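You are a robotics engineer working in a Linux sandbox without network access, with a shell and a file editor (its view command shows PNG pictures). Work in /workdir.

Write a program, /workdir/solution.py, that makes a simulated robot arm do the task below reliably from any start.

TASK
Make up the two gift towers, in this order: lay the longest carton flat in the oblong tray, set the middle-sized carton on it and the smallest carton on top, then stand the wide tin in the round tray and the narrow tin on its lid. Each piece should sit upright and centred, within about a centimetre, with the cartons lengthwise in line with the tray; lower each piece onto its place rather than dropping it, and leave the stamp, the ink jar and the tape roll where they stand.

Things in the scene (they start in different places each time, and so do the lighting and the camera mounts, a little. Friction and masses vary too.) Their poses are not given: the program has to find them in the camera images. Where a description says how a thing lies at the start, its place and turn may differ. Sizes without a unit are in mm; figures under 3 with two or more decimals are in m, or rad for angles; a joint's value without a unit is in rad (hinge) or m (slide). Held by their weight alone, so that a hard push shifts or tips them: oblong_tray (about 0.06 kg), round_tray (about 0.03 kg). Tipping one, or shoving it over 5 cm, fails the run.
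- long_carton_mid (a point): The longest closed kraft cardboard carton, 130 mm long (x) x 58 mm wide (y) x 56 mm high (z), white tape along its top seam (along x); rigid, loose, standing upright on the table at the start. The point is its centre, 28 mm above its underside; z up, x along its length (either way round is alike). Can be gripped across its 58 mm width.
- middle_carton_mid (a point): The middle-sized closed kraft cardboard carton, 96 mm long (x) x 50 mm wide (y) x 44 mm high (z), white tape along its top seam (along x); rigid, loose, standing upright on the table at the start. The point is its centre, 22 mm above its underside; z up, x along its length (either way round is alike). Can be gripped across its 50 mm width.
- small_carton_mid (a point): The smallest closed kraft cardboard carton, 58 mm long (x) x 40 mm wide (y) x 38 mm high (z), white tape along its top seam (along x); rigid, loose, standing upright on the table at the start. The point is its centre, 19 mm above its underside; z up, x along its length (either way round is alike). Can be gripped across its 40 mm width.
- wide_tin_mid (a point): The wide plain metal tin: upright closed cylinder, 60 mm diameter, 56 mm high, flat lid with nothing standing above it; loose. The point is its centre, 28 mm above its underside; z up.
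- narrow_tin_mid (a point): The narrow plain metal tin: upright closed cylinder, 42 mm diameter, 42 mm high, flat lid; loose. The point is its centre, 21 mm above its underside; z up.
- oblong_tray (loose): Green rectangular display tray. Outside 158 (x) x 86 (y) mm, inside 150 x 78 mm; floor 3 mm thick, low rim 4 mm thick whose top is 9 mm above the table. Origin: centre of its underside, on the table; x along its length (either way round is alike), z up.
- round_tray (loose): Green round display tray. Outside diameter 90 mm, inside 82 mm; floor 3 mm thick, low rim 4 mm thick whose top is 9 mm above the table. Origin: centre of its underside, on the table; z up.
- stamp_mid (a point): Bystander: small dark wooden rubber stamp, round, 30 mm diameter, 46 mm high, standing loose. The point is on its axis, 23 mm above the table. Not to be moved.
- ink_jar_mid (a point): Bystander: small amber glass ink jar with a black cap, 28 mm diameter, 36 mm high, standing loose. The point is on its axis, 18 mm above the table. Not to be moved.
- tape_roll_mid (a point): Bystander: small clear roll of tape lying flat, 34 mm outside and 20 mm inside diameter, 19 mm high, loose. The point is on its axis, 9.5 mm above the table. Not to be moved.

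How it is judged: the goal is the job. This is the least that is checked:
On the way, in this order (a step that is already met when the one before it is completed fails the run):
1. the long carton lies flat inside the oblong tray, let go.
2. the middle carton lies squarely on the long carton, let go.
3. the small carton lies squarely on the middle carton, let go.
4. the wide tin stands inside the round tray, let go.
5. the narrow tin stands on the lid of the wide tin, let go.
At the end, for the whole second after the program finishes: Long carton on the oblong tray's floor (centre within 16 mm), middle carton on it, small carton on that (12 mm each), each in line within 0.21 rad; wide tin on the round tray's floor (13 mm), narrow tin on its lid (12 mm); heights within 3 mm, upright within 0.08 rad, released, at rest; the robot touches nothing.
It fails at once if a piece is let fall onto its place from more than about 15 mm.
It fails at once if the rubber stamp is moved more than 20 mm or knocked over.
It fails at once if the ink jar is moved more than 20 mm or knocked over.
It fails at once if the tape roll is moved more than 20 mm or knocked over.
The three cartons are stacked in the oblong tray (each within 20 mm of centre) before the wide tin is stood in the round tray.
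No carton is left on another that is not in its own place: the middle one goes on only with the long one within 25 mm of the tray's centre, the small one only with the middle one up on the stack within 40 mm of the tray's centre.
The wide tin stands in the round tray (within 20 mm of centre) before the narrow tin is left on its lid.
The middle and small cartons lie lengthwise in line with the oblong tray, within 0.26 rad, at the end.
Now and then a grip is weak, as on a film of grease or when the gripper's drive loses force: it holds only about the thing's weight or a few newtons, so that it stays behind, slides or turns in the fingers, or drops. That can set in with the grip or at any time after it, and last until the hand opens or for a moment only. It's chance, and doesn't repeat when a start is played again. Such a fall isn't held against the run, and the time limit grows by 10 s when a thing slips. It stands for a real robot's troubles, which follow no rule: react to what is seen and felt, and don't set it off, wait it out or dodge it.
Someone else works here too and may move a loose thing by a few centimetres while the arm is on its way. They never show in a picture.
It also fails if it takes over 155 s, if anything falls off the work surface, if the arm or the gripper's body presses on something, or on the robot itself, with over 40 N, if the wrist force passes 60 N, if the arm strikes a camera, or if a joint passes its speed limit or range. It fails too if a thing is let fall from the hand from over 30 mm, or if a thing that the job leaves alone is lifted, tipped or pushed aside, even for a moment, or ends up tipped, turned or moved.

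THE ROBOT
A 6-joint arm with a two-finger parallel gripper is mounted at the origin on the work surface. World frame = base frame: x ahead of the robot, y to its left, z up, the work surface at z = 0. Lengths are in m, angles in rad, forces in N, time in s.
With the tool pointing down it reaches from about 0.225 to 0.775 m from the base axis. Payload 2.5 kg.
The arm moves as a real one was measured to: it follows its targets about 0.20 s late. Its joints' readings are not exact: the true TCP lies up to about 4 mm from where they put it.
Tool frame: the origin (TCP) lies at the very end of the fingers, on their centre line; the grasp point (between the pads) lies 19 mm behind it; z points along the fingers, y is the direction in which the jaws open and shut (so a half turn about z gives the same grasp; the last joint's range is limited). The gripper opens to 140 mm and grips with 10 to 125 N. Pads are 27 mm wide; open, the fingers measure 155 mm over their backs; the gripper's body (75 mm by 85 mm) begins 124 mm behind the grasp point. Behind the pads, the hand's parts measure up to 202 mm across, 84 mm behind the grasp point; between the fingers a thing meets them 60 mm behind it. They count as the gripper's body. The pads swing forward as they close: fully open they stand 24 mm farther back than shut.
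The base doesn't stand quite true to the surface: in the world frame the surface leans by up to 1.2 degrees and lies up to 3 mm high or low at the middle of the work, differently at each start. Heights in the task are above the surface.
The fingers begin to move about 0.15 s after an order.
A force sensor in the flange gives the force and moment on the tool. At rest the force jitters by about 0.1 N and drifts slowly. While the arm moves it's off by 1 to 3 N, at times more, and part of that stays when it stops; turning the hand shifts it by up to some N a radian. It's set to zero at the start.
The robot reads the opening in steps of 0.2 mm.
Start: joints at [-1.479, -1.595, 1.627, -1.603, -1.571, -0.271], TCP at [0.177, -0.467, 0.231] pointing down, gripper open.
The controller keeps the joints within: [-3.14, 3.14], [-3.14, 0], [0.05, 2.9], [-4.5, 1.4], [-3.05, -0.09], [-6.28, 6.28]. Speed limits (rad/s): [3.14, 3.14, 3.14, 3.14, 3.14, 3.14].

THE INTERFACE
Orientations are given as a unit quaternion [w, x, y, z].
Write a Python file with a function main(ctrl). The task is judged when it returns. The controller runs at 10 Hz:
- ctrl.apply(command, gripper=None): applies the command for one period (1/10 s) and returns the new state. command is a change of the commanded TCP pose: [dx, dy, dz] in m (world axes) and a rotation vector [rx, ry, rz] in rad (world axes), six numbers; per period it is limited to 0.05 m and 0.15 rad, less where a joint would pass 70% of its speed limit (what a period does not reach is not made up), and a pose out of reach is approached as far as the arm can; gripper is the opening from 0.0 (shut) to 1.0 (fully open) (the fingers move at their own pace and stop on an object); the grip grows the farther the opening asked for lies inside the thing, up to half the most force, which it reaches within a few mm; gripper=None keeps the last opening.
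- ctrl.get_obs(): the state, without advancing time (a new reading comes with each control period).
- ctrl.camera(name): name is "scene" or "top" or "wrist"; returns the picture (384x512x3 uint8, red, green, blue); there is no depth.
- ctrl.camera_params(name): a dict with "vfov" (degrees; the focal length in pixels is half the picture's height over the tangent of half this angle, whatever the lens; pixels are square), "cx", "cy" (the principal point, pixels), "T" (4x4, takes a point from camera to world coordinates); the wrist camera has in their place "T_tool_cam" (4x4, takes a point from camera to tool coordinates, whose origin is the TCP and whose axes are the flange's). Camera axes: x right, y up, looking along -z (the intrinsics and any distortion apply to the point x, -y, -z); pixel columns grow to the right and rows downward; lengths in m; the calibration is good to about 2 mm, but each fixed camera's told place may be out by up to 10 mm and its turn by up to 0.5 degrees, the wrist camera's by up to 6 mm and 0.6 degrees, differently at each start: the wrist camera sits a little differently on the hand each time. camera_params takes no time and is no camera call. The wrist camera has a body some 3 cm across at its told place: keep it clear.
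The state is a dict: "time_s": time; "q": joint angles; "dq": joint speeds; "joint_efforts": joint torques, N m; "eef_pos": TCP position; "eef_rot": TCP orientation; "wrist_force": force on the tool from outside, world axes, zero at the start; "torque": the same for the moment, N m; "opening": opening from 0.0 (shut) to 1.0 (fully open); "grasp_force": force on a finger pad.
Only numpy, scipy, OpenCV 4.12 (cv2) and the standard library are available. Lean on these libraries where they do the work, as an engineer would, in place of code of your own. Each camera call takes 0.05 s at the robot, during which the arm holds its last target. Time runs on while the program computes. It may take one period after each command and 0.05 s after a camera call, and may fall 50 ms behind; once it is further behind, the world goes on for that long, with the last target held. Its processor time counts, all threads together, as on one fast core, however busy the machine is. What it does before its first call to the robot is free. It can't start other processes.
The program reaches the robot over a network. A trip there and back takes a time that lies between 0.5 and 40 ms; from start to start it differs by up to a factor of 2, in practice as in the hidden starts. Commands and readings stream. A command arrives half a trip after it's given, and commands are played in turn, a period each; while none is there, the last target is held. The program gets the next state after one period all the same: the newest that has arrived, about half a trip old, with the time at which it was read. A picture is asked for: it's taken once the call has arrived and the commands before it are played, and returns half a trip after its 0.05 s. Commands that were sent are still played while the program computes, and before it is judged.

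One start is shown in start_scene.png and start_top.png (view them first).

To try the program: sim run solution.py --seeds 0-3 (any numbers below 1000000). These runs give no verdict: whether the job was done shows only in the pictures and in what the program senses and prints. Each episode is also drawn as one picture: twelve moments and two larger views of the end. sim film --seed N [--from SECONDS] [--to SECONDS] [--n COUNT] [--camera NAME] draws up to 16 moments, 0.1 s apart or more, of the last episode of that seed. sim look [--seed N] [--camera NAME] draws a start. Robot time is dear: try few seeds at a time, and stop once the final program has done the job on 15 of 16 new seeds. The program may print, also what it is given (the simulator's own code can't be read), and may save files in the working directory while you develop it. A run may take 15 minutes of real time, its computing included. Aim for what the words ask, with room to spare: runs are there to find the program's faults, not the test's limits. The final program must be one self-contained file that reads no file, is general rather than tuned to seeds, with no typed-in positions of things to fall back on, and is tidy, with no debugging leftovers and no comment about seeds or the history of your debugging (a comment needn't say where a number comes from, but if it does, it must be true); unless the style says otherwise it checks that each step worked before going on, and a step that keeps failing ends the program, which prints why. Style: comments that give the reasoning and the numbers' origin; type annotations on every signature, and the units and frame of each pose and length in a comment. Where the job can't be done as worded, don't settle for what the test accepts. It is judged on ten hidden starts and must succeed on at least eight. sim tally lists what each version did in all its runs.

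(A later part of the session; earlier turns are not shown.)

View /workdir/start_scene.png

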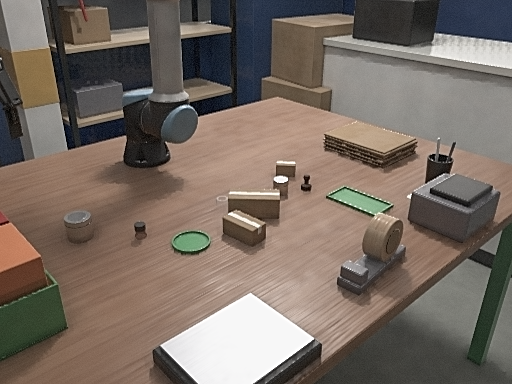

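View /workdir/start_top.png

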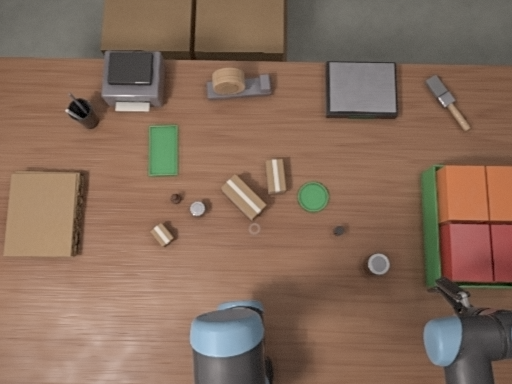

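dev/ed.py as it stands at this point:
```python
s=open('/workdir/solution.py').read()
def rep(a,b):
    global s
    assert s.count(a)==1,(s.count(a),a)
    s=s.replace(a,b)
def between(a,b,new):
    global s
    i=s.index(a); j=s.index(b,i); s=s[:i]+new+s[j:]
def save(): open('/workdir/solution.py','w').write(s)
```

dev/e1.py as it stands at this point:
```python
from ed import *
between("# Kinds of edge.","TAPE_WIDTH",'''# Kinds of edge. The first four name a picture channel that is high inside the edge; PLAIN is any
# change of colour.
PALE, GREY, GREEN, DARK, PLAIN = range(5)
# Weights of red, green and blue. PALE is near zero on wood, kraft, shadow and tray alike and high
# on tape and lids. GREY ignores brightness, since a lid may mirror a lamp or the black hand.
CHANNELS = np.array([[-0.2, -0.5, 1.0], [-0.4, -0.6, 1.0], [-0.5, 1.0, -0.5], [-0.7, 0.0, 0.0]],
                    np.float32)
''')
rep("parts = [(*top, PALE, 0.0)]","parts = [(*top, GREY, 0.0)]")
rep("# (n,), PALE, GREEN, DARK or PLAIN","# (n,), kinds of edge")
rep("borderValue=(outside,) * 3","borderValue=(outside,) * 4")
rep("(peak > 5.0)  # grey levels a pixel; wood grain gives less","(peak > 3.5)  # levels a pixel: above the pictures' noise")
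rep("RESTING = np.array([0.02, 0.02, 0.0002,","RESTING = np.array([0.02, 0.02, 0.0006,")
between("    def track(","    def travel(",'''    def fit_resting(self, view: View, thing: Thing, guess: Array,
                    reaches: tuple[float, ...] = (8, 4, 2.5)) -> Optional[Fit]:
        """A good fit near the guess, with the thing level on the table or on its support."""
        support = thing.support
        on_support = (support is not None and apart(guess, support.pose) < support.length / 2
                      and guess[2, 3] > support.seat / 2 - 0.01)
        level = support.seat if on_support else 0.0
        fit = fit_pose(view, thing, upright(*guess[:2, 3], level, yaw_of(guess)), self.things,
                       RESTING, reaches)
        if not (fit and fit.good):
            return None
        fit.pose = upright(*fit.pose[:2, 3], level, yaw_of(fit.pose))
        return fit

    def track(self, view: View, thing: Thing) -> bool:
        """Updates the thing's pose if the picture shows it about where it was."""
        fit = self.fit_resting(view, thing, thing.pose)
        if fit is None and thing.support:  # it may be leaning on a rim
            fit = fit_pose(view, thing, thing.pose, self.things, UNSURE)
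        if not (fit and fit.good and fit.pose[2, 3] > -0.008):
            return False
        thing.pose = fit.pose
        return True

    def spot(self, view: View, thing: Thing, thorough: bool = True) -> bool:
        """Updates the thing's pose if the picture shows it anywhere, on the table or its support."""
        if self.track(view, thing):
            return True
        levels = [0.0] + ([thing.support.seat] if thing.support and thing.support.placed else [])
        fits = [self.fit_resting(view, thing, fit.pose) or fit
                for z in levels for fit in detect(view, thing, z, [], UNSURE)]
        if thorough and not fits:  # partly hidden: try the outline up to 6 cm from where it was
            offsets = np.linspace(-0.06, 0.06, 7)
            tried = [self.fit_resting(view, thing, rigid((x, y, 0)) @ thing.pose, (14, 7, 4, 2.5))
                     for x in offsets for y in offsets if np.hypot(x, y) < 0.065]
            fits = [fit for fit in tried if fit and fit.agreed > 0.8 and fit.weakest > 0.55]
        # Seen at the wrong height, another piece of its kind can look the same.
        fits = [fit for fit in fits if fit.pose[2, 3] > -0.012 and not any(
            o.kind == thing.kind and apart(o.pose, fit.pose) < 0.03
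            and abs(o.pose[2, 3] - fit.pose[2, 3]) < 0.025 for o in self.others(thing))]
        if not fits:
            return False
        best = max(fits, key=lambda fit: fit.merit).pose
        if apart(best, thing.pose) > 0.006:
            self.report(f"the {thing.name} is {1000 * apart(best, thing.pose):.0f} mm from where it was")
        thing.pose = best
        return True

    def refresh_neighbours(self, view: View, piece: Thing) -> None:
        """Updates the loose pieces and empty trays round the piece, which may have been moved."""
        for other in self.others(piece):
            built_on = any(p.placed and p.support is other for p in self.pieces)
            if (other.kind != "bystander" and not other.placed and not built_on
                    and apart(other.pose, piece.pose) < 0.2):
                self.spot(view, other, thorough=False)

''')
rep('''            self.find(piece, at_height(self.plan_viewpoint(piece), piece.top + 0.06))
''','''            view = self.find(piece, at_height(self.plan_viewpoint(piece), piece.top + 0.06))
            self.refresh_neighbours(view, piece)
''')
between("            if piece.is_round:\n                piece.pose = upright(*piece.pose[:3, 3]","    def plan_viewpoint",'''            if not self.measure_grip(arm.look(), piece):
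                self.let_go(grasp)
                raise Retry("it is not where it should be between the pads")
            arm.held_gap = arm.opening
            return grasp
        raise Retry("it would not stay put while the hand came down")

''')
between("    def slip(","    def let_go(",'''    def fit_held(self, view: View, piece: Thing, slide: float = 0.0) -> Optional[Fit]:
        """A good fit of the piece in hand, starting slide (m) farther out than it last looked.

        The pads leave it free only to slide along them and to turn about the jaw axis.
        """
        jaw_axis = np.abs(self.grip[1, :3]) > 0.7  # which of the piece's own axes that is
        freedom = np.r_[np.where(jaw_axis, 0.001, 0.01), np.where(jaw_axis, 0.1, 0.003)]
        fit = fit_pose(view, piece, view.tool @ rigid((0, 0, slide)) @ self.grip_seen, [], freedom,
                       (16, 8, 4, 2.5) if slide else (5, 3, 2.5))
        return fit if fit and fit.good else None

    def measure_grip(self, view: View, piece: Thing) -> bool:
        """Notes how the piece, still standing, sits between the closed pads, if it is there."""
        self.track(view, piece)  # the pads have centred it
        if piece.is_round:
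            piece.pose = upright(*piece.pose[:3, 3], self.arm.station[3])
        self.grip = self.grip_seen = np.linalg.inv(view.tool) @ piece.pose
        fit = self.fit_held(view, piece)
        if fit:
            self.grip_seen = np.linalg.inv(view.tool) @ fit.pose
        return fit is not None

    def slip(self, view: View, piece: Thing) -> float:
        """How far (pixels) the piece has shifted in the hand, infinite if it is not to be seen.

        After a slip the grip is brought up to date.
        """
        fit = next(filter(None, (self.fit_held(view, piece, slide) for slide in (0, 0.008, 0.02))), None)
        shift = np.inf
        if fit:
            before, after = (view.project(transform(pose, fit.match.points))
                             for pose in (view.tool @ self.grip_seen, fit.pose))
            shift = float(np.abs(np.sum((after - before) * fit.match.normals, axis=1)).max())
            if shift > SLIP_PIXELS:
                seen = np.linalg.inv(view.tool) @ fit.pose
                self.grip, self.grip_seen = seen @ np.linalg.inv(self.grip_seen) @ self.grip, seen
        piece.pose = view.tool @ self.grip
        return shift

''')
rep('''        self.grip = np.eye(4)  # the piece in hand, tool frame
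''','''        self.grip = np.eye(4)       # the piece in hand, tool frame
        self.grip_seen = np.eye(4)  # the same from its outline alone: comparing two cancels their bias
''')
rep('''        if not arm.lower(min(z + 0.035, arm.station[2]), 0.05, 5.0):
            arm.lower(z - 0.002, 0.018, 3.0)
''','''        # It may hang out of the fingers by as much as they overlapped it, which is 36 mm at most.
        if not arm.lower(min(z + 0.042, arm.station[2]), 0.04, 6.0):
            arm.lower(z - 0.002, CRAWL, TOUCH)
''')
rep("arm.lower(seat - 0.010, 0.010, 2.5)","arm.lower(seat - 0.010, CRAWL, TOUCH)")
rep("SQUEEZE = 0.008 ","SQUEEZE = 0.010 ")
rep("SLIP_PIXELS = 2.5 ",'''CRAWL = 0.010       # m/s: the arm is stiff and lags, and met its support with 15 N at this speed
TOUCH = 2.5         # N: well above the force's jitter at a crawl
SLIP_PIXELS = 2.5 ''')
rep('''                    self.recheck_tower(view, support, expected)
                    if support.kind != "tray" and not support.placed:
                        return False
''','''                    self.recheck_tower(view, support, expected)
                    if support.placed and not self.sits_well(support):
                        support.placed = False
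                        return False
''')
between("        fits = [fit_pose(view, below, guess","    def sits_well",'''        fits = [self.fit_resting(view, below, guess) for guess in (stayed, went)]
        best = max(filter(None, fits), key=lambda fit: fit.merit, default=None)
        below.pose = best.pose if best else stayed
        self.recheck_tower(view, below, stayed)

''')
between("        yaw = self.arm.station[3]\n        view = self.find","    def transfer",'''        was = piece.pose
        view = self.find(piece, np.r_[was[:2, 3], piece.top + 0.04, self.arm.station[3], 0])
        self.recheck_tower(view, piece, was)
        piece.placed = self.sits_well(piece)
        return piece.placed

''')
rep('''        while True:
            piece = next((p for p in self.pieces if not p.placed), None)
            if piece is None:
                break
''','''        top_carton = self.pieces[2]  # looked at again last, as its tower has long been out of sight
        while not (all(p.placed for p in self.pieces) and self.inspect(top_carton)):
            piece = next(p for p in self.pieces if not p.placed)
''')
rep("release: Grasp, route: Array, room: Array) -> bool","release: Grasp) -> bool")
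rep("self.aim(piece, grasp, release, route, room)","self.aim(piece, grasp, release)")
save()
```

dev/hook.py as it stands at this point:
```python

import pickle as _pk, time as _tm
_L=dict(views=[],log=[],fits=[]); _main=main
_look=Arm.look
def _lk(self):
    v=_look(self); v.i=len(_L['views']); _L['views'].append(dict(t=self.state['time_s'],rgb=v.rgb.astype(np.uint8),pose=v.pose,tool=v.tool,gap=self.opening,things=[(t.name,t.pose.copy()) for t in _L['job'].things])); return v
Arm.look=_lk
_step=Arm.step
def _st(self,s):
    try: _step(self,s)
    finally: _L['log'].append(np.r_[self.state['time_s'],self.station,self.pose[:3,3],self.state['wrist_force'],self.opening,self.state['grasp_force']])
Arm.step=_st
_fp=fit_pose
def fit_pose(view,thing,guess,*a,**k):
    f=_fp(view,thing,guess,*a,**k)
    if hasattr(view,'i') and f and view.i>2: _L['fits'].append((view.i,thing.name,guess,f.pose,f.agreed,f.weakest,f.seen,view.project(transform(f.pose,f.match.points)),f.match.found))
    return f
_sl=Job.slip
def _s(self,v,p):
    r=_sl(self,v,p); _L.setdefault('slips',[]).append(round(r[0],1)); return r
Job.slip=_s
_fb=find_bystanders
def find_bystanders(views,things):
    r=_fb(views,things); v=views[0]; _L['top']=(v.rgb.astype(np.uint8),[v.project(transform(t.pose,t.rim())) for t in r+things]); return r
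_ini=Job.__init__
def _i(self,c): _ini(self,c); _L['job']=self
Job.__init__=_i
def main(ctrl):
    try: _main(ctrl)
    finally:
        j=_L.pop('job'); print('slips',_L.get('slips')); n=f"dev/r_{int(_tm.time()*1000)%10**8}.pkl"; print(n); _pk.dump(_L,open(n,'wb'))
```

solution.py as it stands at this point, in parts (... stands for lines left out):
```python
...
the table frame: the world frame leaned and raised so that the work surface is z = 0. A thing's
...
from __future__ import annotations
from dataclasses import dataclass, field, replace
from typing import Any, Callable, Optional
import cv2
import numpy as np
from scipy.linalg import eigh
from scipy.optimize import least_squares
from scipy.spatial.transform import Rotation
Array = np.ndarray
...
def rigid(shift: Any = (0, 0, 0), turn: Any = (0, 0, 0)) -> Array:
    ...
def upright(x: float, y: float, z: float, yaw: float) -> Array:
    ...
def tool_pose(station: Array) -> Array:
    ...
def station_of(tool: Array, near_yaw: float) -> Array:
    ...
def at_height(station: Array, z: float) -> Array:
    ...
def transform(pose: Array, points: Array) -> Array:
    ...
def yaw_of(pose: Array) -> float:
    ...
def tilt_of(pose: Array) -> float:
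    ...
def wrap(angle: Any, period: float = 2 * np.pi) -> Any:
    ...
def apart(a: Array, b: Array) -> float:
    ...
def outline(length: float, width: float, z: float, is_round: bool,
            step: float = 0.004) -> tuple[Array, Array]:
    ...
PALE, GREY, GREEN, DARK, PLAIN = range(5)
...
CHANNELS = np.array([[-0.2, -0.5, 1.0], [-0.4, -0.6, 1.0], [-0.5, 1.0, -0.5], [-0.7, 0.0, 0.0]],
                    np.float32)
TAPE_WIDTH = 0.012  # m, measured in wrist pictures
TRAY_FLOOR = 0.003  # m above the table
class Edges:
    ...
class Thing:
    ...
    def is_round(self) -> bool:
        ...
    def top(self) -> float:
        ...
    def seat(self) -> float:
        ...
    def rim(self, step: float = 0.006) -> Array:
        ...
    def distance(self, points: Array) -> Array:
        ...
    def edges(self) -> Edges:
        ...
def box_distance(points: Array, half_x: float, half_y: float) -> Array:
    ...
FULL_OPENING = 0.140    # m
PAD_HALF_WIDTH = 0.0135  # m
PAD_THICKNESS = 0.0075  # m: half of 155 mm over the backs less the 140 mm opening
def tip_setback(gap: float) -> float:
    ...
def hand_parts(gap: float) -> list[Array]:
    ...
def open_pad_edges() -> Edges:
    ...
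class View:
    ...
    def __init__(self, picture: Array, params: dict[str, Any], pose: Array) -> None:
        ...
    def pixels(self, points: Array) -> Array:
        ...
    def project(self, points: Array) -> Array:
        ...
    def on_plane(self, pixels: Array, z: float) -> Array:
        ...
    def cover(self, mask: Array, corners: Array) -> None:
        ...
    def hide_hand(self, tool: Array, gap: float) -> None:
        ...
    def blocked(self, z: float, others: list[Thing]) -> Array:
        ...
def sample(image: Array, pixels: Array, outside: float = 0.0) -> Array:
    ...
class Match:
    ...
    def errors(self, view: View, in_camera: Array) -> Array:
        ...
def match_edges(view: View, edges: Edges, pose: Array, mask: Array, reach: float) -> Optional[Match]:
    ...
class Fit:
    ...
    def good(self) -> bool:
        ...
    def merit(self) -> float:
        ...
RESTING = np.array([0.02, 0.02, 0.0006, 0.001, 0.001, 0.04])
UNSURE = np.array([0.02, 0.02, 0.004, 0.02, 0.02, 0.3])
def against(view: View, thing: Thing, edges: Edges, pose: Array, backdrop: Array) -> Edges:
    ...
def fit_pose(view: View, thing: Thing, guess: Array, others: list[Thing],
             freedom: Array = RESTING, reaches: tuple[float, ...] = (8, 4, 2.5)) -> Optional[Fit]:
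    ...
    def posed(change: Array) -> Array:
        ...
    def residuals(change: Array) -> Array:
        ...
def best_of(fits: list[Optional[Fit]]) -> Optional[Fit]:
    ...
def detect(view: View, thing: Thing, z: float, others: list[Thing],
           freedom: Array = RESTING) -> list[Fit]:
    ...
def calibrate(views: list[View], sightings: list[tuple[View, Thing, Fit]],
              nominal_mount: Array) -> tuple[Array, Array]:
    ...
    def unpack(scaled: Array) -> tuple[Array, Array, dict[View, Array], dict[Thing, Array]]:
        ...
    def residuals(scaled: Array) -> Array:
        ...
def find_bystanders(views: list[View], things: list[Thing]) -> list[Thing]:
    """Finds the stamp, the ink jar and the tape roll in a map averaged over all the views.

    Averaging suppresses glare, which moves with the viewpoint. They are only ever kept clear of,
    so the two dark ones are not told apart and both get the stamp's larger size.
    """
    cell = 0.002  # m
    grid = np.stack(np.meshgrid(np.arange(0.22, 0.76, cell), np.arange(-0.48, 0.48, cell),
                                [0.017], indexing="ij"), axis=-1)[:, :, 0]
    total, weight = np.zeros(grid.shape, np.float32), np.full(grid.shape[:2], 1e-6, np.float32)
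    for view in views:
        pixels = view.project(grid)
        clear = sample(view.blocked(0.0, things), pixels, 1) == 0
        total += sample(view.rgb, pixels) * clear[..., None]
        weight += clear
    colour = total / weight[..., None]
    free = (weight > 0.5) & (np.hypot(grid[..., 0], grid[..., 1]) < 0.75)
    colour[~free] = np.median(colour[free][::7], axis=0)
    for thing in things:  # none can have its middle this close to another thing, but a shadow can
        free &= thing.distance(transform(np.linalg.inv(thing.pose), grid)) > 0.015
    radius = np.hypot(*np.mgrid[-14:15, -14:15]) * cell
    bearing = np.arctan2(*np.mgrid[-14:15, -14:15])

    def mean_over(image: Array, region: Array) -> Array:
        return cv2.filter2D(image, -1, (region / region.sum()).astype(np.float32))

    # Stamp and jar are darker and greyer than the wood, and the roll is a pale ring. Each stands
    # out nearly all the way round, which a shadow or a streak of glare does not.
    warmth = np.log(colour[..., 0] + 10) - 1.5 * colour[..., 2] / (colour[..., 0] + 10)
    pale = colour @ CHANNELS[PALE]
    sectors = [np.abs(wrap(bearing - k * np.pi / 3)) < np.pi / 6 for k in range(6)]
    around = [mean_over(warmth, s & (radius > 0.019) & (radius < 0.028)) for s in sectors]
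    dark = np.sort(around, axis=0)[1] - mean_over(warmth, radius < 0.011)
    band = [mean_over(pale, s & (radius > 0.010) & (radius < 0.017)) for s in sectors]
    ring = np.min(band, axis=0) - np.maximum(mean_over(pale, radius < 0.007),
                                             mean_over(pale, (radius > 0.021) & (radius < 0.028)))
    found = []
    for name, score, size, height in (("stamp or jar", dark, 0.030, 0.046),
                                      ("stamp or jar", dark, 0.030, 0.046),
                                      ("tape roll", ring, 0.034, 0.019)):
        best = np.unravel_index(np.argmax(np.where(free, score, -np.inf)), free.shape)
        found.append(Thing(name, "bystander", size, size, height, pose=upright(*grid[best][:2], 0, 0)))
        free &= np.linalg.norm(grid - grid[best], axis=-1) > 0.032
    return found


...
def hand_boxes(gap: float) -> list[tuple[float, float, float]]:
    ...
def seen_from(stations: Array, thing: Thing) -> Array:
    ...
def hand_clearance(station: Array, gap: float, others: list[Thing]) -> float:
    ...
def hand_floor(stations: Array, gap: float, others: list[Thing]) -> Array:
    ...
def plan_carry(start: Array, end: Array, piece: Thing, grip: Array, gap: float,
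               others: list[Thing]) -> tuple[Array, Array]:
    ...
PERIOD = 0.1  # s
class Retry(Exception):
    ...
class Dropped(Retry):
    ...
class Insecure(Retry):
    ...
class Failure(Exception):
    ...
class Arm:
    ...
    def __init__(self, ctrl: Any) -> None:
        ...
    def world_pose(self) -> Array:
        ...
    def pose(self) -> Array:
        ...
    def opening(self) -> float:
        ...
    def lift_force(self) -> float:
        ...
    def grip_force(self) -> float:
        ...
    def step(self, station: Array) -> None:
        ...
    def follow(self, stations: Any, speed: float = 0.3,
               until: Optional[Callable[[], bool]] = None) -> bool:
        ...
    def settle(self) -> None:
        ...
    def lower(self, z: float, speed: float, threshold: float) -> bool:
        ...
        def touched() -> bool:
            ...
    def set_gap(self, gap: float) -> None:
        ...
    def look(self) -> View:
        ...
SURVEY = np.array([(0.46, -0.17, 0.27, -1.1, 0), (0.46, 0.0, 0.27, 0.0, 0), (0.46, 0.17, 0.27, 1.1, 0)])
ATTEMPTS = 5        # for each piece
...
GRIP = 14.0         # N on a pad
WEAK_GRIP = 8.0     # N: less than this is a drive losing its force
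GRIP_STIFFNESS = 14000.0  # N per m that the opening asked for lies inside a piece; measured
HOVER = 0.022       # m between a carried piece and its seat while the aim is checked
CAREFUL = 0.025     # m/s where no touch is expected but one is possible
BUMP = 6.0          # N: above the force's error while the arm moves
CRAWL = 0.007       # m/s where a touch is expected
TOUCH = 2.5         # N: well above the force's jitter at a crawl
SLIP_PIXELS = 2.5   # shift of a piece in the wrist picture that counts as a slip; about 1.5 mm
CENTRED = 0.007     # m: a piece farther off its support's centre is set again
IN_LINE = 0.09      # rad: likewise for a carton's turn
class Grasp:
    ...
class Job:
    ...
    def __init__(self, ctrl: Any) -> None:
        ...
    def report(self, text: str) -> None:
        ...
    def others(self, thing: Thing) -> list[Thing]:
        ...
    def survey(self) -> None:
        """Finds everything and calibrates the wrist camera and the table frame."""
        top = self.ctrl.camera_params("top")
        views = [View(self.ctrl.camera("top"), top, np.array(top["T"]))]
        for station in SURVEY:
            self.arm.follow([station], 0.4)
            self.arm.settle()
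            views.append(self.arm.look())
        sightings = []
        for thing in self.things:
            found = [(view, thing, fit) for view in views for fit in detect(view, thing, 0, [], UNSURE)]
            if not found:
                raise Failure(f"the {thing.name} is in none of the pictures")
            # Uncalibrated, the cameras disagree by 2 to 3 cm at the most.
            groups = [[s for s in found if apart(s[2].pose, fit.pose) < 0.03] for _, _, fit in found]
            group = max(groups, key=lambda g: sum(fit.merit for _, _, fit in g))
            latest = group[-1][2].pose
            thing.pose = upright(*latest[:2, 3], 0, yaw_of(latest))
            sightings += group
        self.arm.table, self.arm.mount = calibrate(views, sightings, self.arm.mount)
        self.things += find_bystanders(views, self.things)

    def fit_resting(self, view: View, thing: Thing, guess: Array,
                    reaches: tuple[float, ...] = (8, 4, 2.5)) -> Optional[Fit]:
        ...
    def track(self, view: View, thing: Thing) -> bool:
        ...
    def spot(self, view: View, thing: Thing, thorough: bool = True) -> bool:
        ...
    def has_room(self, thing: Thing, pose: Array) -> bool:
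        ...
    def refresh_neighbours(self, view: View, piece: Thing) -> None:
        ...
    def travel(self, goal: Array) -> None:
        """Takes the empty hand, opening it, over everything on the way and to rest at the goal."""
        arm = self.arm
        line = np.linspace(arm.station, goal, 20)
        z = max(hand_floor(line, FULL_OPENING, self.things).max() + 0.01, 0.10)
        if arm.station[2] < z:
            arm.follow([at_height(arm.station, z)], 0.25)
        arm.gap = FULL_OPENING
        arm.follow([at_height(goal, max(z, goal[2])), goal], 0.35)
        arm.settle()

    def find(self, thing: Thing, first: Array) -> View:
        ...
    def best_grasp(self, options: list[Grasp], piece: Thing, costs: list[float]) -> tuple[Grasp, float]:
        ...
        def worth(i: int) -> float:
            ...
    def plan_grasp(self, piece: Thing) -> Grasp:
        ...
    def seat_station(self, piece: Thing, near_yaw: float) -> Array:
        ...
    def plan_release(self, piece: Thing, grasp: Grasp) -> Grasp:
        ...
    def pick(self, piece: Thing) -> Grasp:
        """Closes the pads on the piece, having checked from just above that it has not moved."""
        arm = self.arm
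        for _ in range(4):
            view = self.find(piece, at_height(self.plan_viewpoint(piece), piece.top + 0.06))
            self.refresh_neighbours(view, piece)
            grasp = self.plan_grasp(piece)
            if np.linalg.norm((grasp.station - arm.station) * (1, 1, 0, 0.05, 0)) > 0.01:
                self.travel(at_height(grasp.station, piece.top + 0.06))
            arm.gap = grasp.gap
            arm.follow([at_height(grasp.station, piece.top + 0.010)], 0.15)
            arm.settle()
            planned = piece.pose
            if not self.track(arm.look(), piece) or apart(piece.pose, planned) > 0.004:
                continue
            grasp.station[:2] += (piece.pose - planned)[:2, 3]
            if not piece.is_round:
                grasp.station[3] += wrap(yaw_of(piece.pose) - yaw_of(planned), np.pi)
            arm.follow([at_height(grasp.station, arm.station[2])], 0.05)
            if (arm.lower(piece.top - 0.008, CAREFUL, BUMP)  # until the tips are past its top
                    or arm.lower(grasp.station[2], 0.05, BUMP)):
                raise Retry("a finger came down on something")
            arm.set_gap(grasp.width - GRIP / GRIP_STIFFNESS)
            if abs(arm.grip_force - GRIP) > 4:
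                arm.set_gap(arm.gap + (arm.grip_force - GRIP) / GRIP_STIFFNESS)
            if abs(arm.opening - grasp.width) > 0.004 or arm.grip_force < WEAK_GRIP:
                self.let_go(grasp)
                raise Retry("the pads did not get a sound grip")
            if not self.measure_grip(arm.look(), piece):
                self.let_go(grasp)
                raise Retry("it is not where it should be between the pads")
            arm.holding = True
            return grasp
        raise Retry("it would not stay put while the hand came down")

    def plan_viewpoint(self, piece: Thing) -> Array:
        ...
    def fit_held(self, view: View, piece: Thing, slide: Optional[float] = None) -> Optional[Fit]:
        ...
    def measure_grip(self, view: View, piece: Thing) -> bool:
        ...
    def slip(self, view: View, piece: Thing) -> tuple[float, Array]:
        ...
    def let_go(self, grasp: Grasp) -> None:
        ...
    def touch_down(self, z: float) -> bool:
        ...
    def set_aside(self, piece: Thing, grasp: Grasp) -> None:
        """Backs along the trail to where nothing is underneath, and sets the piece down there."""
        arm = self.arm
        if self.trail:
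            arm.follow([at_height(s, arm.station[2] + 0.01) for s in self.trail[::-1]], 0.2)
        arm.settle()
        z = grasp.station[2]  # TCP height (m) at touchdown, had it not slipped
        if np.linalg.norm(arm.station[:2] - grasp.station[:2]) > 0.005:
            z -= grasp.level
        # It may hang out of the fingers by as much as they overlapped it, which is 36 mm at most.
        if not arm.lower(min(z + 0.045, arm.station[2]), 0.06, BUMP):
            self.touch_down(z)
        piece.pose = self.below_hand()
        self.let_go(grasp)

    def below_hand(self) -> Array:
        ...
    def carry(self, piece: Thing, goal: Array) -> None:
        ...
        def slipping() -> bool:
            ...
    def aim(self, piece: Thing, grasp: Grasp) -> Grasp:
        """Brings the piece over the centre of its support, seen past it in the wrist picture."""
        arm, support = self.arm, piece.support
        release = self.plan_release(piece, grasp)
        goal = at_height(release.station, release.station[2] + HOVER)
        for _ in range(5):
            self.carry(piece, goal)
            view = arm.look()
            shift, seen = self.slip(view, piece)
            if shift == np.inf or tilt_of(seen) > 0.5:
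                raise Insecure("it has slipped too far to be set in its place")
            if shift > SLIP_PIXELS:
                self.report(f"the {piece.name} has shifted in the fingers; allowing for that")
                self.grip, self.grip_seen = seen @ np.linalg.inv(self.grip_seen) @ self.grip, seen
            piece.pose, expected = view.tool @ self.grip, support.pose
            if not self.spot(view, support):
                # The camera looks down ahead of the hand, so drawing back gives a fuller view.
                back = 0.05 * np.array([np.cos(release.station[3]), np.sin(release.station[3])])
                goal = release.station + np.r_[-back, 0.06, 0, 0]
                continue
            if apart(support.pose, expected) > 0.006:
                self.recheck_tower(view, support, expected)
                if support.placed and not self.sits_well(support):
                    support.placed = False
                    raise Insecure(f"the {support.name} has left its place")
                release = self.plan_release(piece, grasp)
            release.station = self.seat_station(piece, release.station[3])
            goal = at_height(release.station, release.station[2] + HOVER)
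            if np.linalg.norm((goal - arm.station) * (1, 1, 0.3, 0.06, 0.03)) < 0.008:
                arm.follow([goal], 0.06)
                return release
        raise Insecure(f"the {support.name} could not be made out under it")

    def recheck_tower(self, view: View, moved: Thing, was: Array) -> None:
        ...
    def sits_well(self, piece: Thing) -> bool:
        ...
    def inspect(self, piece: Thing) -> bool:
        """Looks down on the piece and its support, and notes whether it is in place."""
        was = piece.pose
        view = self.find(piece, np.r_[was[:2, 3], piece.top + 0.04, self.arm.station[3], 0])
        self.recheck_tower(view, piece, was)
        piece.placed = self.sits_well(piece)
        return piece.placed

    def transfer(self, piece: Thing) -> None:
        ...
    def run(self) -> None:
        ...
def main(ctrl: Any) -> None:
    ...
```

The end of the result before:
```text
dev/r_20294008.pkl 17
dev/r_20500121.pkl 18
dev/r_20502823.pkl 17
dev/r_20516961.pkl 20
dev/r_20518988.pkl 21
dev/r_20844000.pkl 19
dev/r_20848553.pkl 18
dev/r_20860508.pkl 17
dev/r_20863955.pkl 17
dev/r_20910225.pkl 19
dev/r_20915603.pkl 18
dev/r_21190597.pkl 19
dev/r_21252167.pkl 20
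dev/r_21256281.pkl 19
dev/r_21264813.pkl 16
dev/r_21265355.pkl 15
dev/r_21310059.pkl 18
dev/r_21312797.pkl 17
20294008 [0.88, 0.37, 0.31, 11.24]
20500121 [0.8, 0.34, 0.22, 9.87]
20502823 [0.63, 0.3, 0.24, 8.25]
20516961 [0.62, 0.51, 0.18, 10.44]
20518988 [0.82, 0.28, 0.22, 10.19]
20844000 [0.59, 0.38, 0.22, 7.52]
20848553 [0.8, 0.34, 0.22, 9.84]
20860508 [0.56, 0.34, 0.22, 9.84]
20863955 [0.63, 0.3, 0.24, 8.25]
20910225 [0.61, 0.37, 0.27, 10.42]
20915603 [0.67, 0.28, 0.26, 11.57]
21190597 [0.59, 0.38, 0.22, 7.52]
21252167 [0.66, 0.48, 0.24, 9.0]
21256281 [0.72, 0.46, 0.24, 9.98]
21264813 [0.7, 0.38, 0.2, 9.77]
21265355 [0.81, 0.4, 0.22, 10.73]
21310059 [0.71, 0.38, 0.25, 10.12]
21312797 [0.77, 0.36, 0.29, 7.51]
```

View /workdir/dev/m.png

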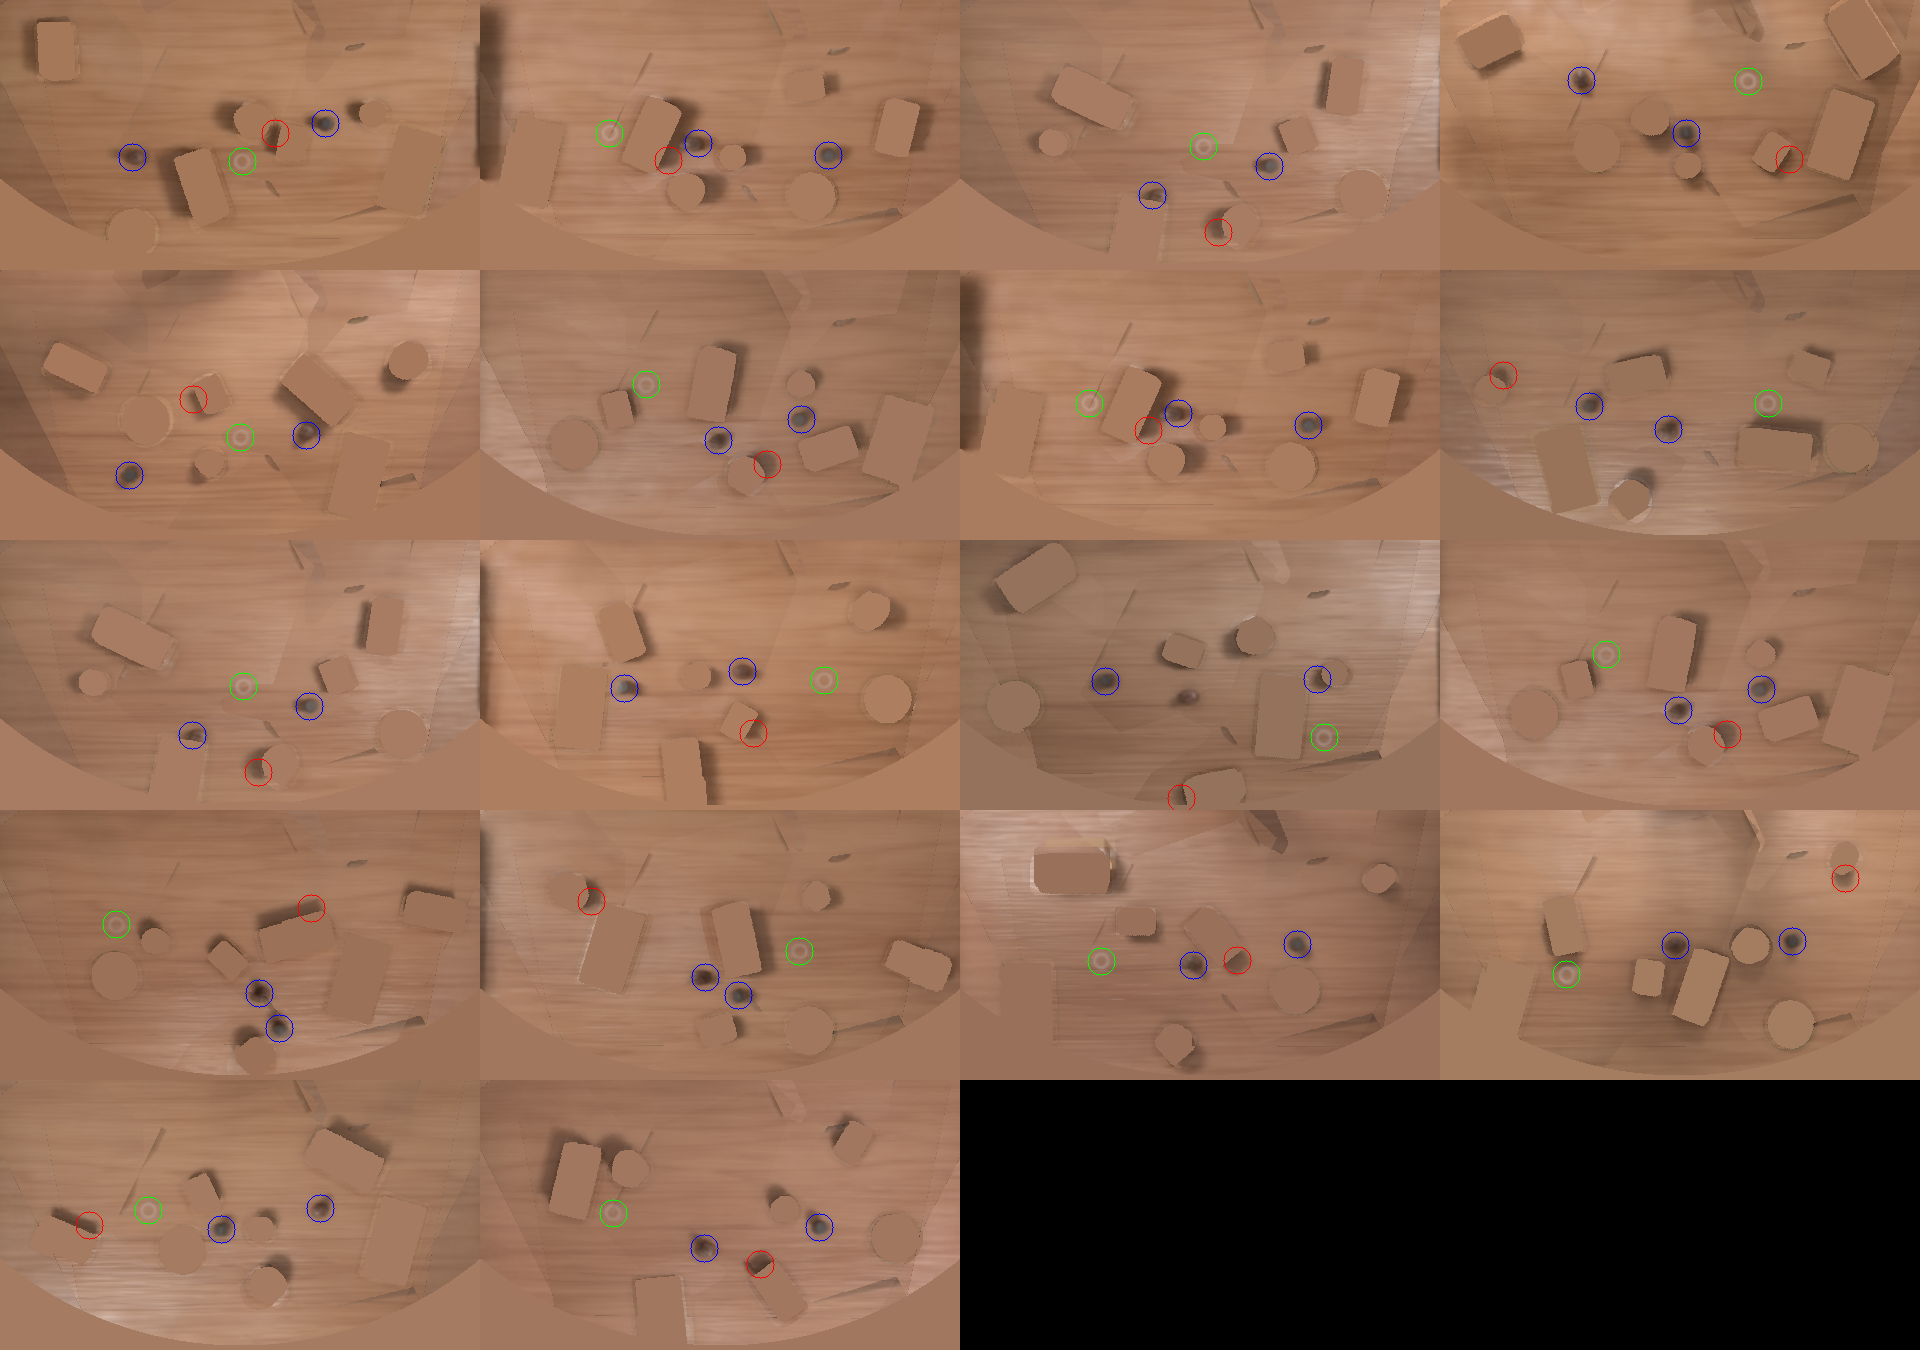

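```bash
cd /workdir; cat > dev/e6.py <<'E'
from ed import *
rep('''    for thing in things:  # none can have its middle this close to another thing, but a shadow can
        free &= thing.distance(transform(np.linalg.inv(thing.pose), grid)) > 0.015
''','')
rep('''    band = [mean''','''    for thing in things:  # a dark patch that hugs a piece is far more likely its shadow
        if thing.kind != "tray":
            dark *= np.clip(thing.distance(transform(np.linalg.inv(thing.pose), grid)) / 0.04, 0, 1)
    band = [mean''')
save()
E
cd dev; python3 e6.py; cd ..; python3 dev/t5.py "1.5 * colour" "2.2 * colour";echo;  python3 dev/t5.py 
```

View /workdir/dev/m.png

```text
20294008 [1.01, 0.42, 0.19, 11.24]
20500121 [0.99, 0.37, 0.23, 9.87]
20502823 [0.75, 0.29, 0.1, 8.25]
20516961 [0.77, 0.54, 0.15, 10.44]
20518988 [0.98, 0.32, 0.17, 10.19]
20844000 [0.71, 0.35, 0.15, 7.52]
20848553 [0.99, 0.37, 0.23, 9.84]
20860508 [0.64, 0.33, 0.15, 9.84]
20863955 [0.75, 0.29, 0.1, 8.25]
20910225 [0.72, 0.38, 0.19, 10.42]
20915603 [0.77, 0.26, 0.26, 11.57]
21190597 [0.71, 0.35, 0.14, 7.52]
21252167 [0.74, 0.44, 0.24, 9.0]
21256281 [0.82, 0.43, 0.23, 9.98]
21264813 [0.81, 0.39, 0.17, 9.77]
21265355 [0.92, 0.42, 0.15, 10.73]
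21310059 [0.81, 0.37, 0.17, 10.12]
21312797 [0.9, 0.38, 0.2, 7.51]

20294008 [0.88, 0.37, 0.2, 11.24]
20500121 [0.8, 0.34, 0.21, 9.87]
20502823 [0.63, 0.3, 0.1, 8.25]
20516961 [0.62, 0.51, 0.15, 10.44]
20518988 [0.82, 0.28, 0.17, 10.19]
20844000 [0.59, 0.38, 0.14, 7.52]
20848553 [0.8, 0.34, 0.21, 9.84]
20860508 [0.56, 0.34, 0.13, 9.84]
20863955 [0.63, 0.3, 0.1, 8.25]
20910225 [0.61, 0.37, 0.19, 10.42]
20915603 [0.67, 0.25, 0.25, 11.57]
21190597 [0.59, 0.38, 0.14, 7.52]
21252167 [0.66, 0.48, 0.24, 9.0]
21256281 [0.72, 0.46, 0.21, 9.98]
21264813 [0.7, 0.38, 0.16, 9.77]
21265355 [0.81, 0.4, 0.15, 10.73]
21310059 [0.71, 0.38, 0.15, 10.12]
21312797 [0.77, 0.36, 0.2, 7.51]
```

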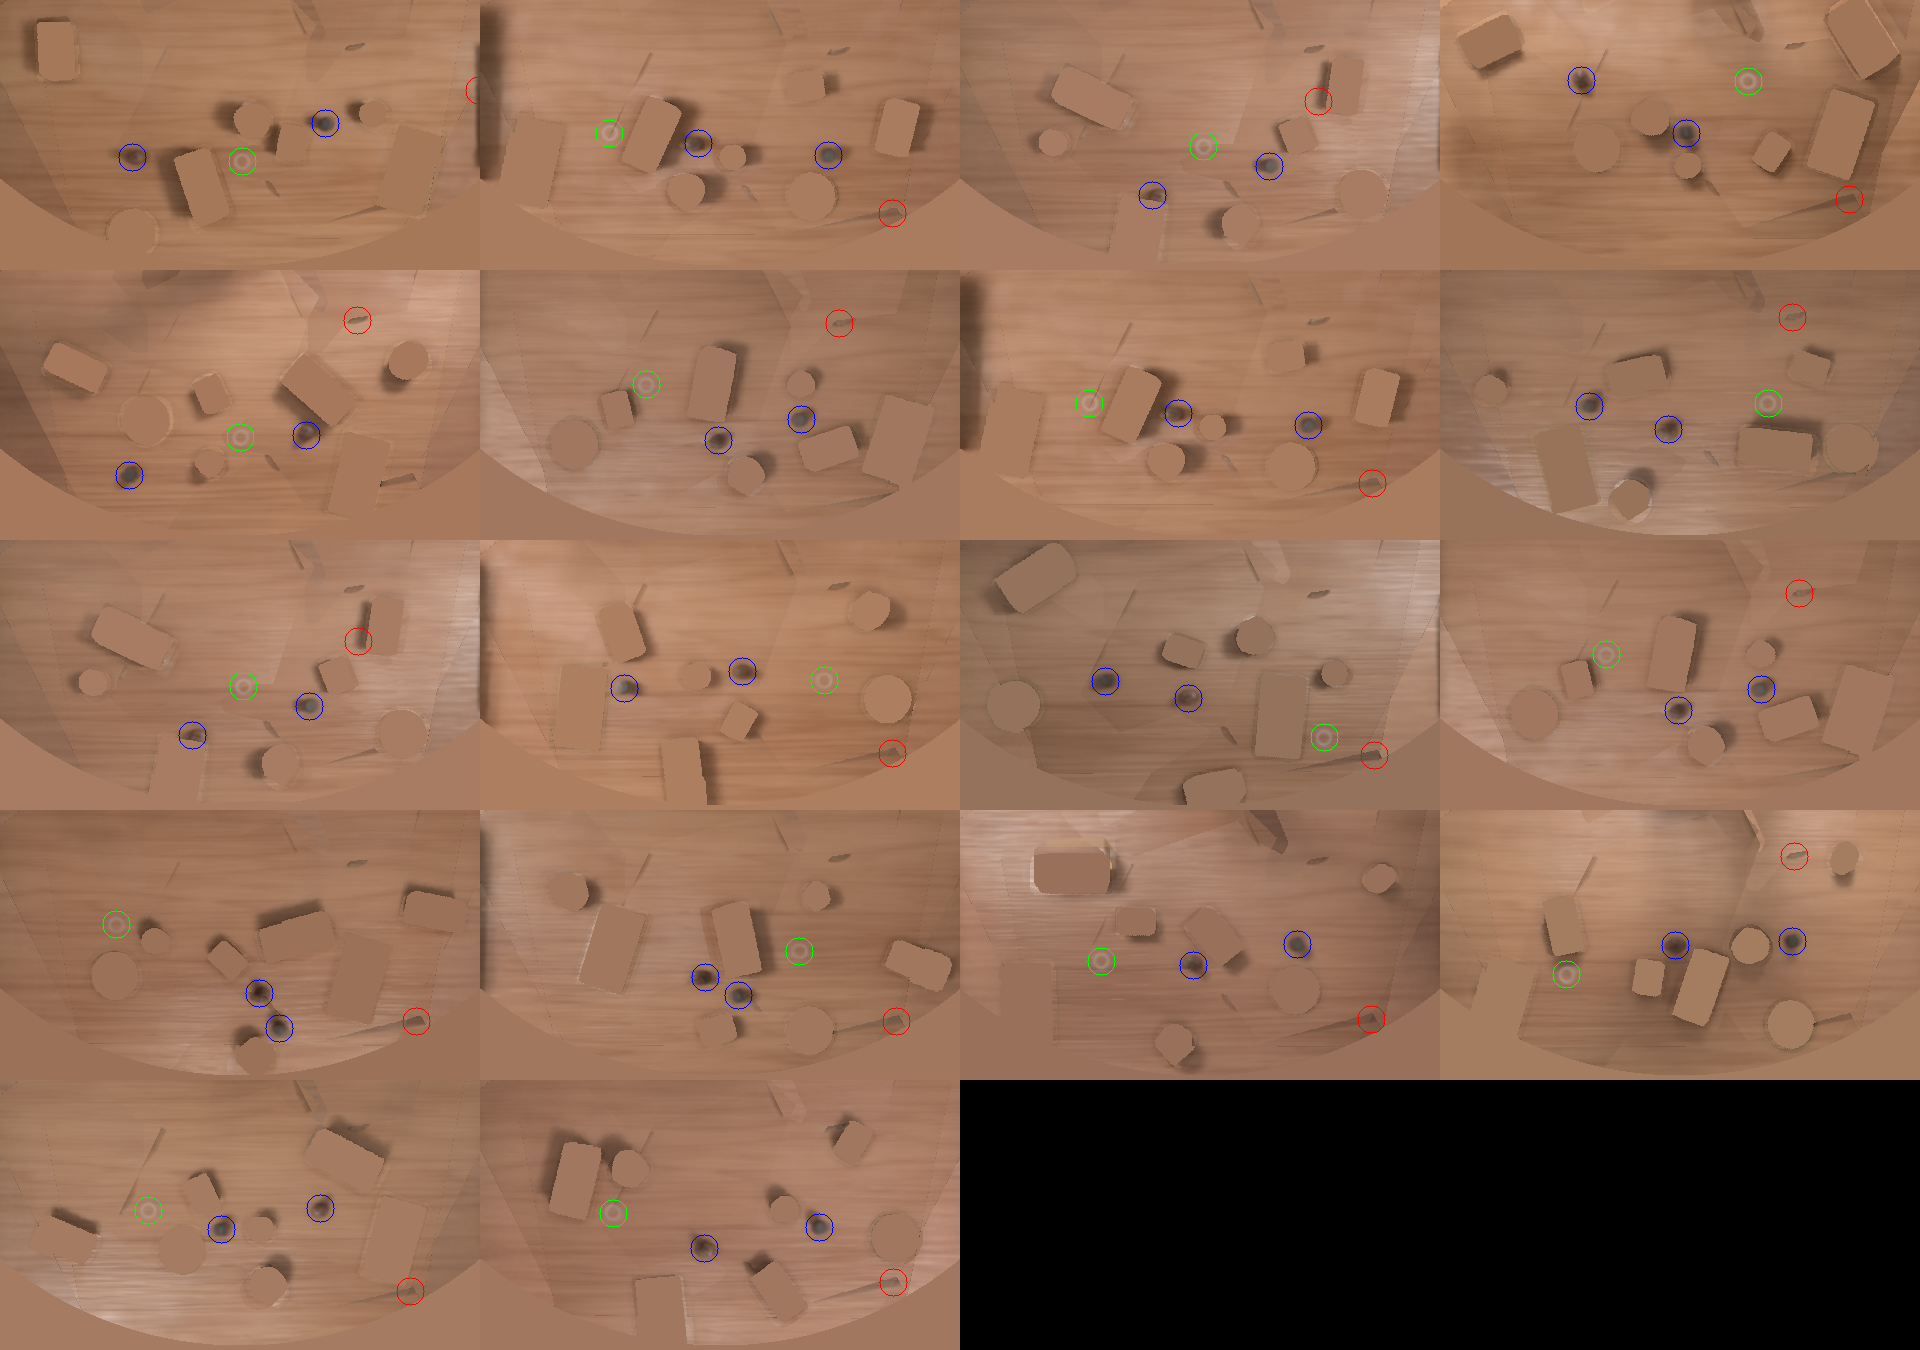

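```bash
cd /workdir; cat > dev/e7.py <<'E'
from ed import *
rep("        clear = sample(view.blocked(0.0, things), pixels, 1) == 0\n","        near_hand = cv2.dilate(view.hidden, np.ones((31, 31)))  # any bit of it would look like a stamp\n        clear = sample(view.blocked(0.0, things) | near_hand, pixels, 1) == 0\n")
between("        line = np.linspace(arm.station, goal, 20)","        arm.settle()\n\n    def find",'''        floor = hand_floor(np.linspace(arm.station, goal, 20), FULL_OPENING, self.things)
        z = max(floor.max() + 0.01, 0.10)
        if arm.station[2] < z:
            arm.follow([at_height(arm.station, z)], 0.25)
        arm.gap = FULL_OPENING
        arm.follow([at_height(goal, max(z, goal[2])), at_height(goal, max(floor[-1], goal[2]))], 0.35)
''')
rep('''            arm.gap = grasp.gap
            arm.follow([at_height(grasp.station, piece.top + 0.010)], 0.15)
''','''            above = at_height(grasp.station, piece.top + 0.010)
            arm.gap = grasp.gap
            if hand_clearance(above, FULL_OPENING, self.others(piece)) < 0.02:
                arm.set_gap(grasp.gap)  # something tall is close by: narrow the hand first
            arm.follow([above], 0.15)
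''')
rep('''            arm.follow([at_height(s, arm.station[2] + 0.01) for s in self.trail[::-1]], 0.2)
''','''            way_back = [arm.station, *self.trail[::-1]]
            height = max(station[2] for station in way_back) + 0.01  # it may hang lower by now
            arm.follow([at_height(station, height) for station in way_back], 0.2)
''')
rep('''        view = self.find(piece, np.r_[was[:2, 3], piece.top + 0.04, self.arm.station[3], 0])
''','''        yaw = self.arm.station[3]
        if not piece.is_round:  # seen lengthwise, the cartons' ends show one beyond the other
            yaw += wrap(yaw_of(was) - yaw, np.pi)
        view = self.find(piece, np.r_[was[:2, 3], piece.top + 0.04, yaw, 0])
''')
rep('''            if not self.spot(view, support):
''','''            just_seen, seen_now = seen_now, self.spot(view, support)
            if not (seen_now or just_seen):
''')
rep('''        for _ in range(5):
            self.carry(piece, goal)''','''        seen_now = False
        for _ in range(5):
            self.carry(piece, goal)''')
save()
E
cd dev; python3 e7.py; cd ..; python3 dev/t5.py | head -20
cat > dev/fault.py <<'E'

_done=set()
def _once(k):
    if k in _done: return False
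    _done.add(k); print('   INJECT',k); return True
_aim=Job.aim
def _a(self,p,g):
    _L['piece']=p
    if p.name in F.get('belief',{}) and _once('belief '+p.name):
        t=p.support
        while t: t.pose=rigid((*F['belief'][p.name],0))@t.pose@rigid(turn=(0,0,.15)); t=t.support
    r=_aim(self,p,g)
    if p.name in F.get('miss',{}) and _once('miss '+p.name):
        self.arm.follow([self.arm.station+np.r_[F['miss'][p.name],0,0,0]],.05)
    return r
Job.aim=_a
_st2=Arm.step
def _s2(self,s):
    p=_L.get('piece')
    if self.holding and p and p.name in F.get('drop',{}) and np.hypot(*(self.pose[:2,3]-p.support.pose[:2,3]))<F['drop'][p.name] and _once('drop '+p.name):
        g=self.gap; self.holding=False; self.gap=g+.006
        _st2(self,s); _st2(self,s); self.gap=g; self.holding=True
    _st2(self,s)
Arm.step=_s2
_bg=Job.best_grasp
def _b(self,o,p,c):
    k=F.get('force',{}).get(p.name)
    if k=='end': c=[x-.06*(g.width==p.length) for x,g in zip(c,o)]
    if k=='shift' and any(c): c=[x-.06*(np.hypot(*(g.station[:2]-p.pose[:2,3]))>.01) for x,g in zip(c,o)]
    return _bg(self,o,p,c)
Job.best_grasp=_b
_m2=main
E
run(){ (cat solution.py dev/hook.py dev/fault.py; echo "F=$2") | sed "s/j=_L.pop('job');/j=_L.pop('job'); _L.pop('piece',0);/" > dev/f$1.py; sim run dev/f$1.py --seeds $1; }
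run 30 "dict(belief={'long carton':(.025,.02),'middle carton':(-.03,.015),'small carton':(.02,-.02),'wide tin':(-.025,.02),'narrow tin':(.03,.01)},force={'long carton':'shift','middle carton':'end','small carton':'end'})"
run 31 "dict(miss={'long carton':(.004,.016),'middle carton':(.012,0),'small carton':(-.011,.004),'wide tin':(.016,0),'narrow tin':(.003,.011)})"
run 32 "dict(drop={'long carton':.09,'middle carton':.2,'small carton':.03,'wide tin':.09,'narrow tin':.15})"
```

```text
20294008 [0.88, 0.39, 0.2, 11.24]
20500121 [0.8, 0.34, 0.16, 11.0]
20502823 [0.63, 0.3, 0.1, 10.59]
20516961 [0.61, 0.5, 0.1, 10.3]
20518988 [0.82, 0.28, 0.13, 9.29]
20844000 [0.59, 0.33, 0.11, 7.52]
20848553 [0.8, 0.34, 0.16, 11.03]
20860508 [0.57, 0.34, 0.11, 9.84]
20863955 [0.63, 0.3, 0.1, 10.59]
20910225 [0.61, 0.38, 0.13, 10.42]
20915603 [0.67, 0.24, 0.13, 11.57]
21190597 [0.59, 0.34, 0.11, 7.52]
21252167 [0.65, 0.45, 0.13, 9.0]
21256281 [0.75, 0.45, 0.13, 9.98]
21264813 [0.7, 0.39, 0.12, 10.35]
21265355 [0.81, 0.4, 0.11, 12.37]
21310059 [0.71, 0.38, 0.13, 10.12]
21312797 [0.77, 0.38, 0.14, 10.13]
seed 30: ran (53.63 s, 1.51 s of it while the program computed)
  peaks (forces smoothed over 0.04 s; joint_speed as a share of its limit): {'wrist_N': 14.25, 'joint_speed': 0.35}
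  printed:
       INJECT belief long carton
     17.4 s  the oblong tray is 31 mm from where it was
     23.6 s  the long carton is in place, 1.5 mm off centre
     30.5 s  trouble with the middle carton: it is not where it should be between the pads
     35.9 s  trouble with the middle carton: it is not where it should be between the pads
     41.4 s  trouble with the middle carton: it is not where it should be between the pads
     46.9 s  trouble with the middle carton: it is not where it should be between the pads
     52.3 s  trouble with the middle carton: it is not where it should be between the pads
     52.3 s  giving up: the middle carton failed 5 times
    slips [0.4, 0.5, 0.3, 0.2, 0.2, 0.4, 0.3]
    dev/r_21510753.pkl
seed 30 drawn, picture: /workdir/pics/film_24_30.png
1 run
seed 31: ran (125.6 s, 1.39 s of it while the program computed)
  peaks (forces smoothed over 0.04 s; joint_speed as a share of its limit): {'wrist_N': 15.84, 'joint_speed': 0.36}; upsets: ['long_carton was moved 18 mm at 7.4 s']
  printed:
      8.3 s  the long carton is 17 mm from where it was
       INJECT miss long carton
     19.0 s  trouble with the long carton: it does not sit squarely
     29.2 s  the long carton is in place, 5.3 mm off centre
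       INJECT miss middle carton
     45.6 s  trouble with the middle carton: it does not sit squarely
     54.9 s  the middle carton is in place, 1.1 mm off centre
       INJECT miss small carton
     68.9 s  trouble with the small carton: it does not sit squarely
     77.9 s  the small carton is in place, 0.5 mm off centre
       INJECT miss wide tin
     91.2 s  trouble with the wide tin: it does not sit squarely
    101.0 s  the wide tin is in place, 5.8 mm off centre
       INJECT miss narrow tin
    112.3 s  trouble with the narrow tin: it does not sit squarely
    121.5 s  the narrow tin is in place, 0.3 mm off centre
    124.2 s  both towers are built
    slips [0.1, 0.3, 0.4, 1.4, 1.6, 1.7, 0.3, 0.3, 0.1, 0.2, 0.2, 0.8, 0.6, 0.6, 1.1, 0.2, 0.1, 0.2, 0.5, 0.5, 0.3, 0.2, 0.0, 0.1, 0.1, 0.1, 0.3, 0.2, 0.2, 0.1, 0.2, 0.4, 0.1, 0.2]
    dev/r_21600505.pkl
seed 31 drawn, picture: /workdir/pics/film_25_31.png
1 run
seed 32: ran (79.82 s, 2.78 s of it while the program computed)
  peaks (forces smoothed over 0.04 s; joint_speed as a share of its limit): {'wrist_N': 10.38, 'joint_speed': 0.35}
  printed:
       INJECT drop long carton
     14.9 s  trouble with the long carton: it fell from the fingers
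     26.0 s  the long carton is in place, 4.2 mm off centre
       INJECT drop middle carton
     37.4 s  trouble with the middle carton: it fell from the fingers
     38.4 s  the middle carton is 20 mm from where it was
     49.0 s  the middle carton is in place, 2.2 mm off centre
       INJECT drop small carton
     56.4 s  the small carton has shifted in the fingers; allowing for that
     60.1 s  the small carton is in place, 0.8 mm off centre
       INJECT drop wide tin
     69.0 s  trouble with the wide tin: it fell from the fingers
     78.2 s  giving up: the wide tin is not to be seen upright anywhere
    slips [1.1, 0.3, 1.0, 0.7, 0.5, 0.1, 0.3, 0.2, 0.2, 0.3, inf, 0.4, 0.4, 0.2, 0.6, 0.2, 4.0, 0.2, 0.2, 0.2, 0.1]
    dev/r_21662896.pkl
seed 32 drawn, picture: /workdir/pics/film_26_32.png
1 run
```

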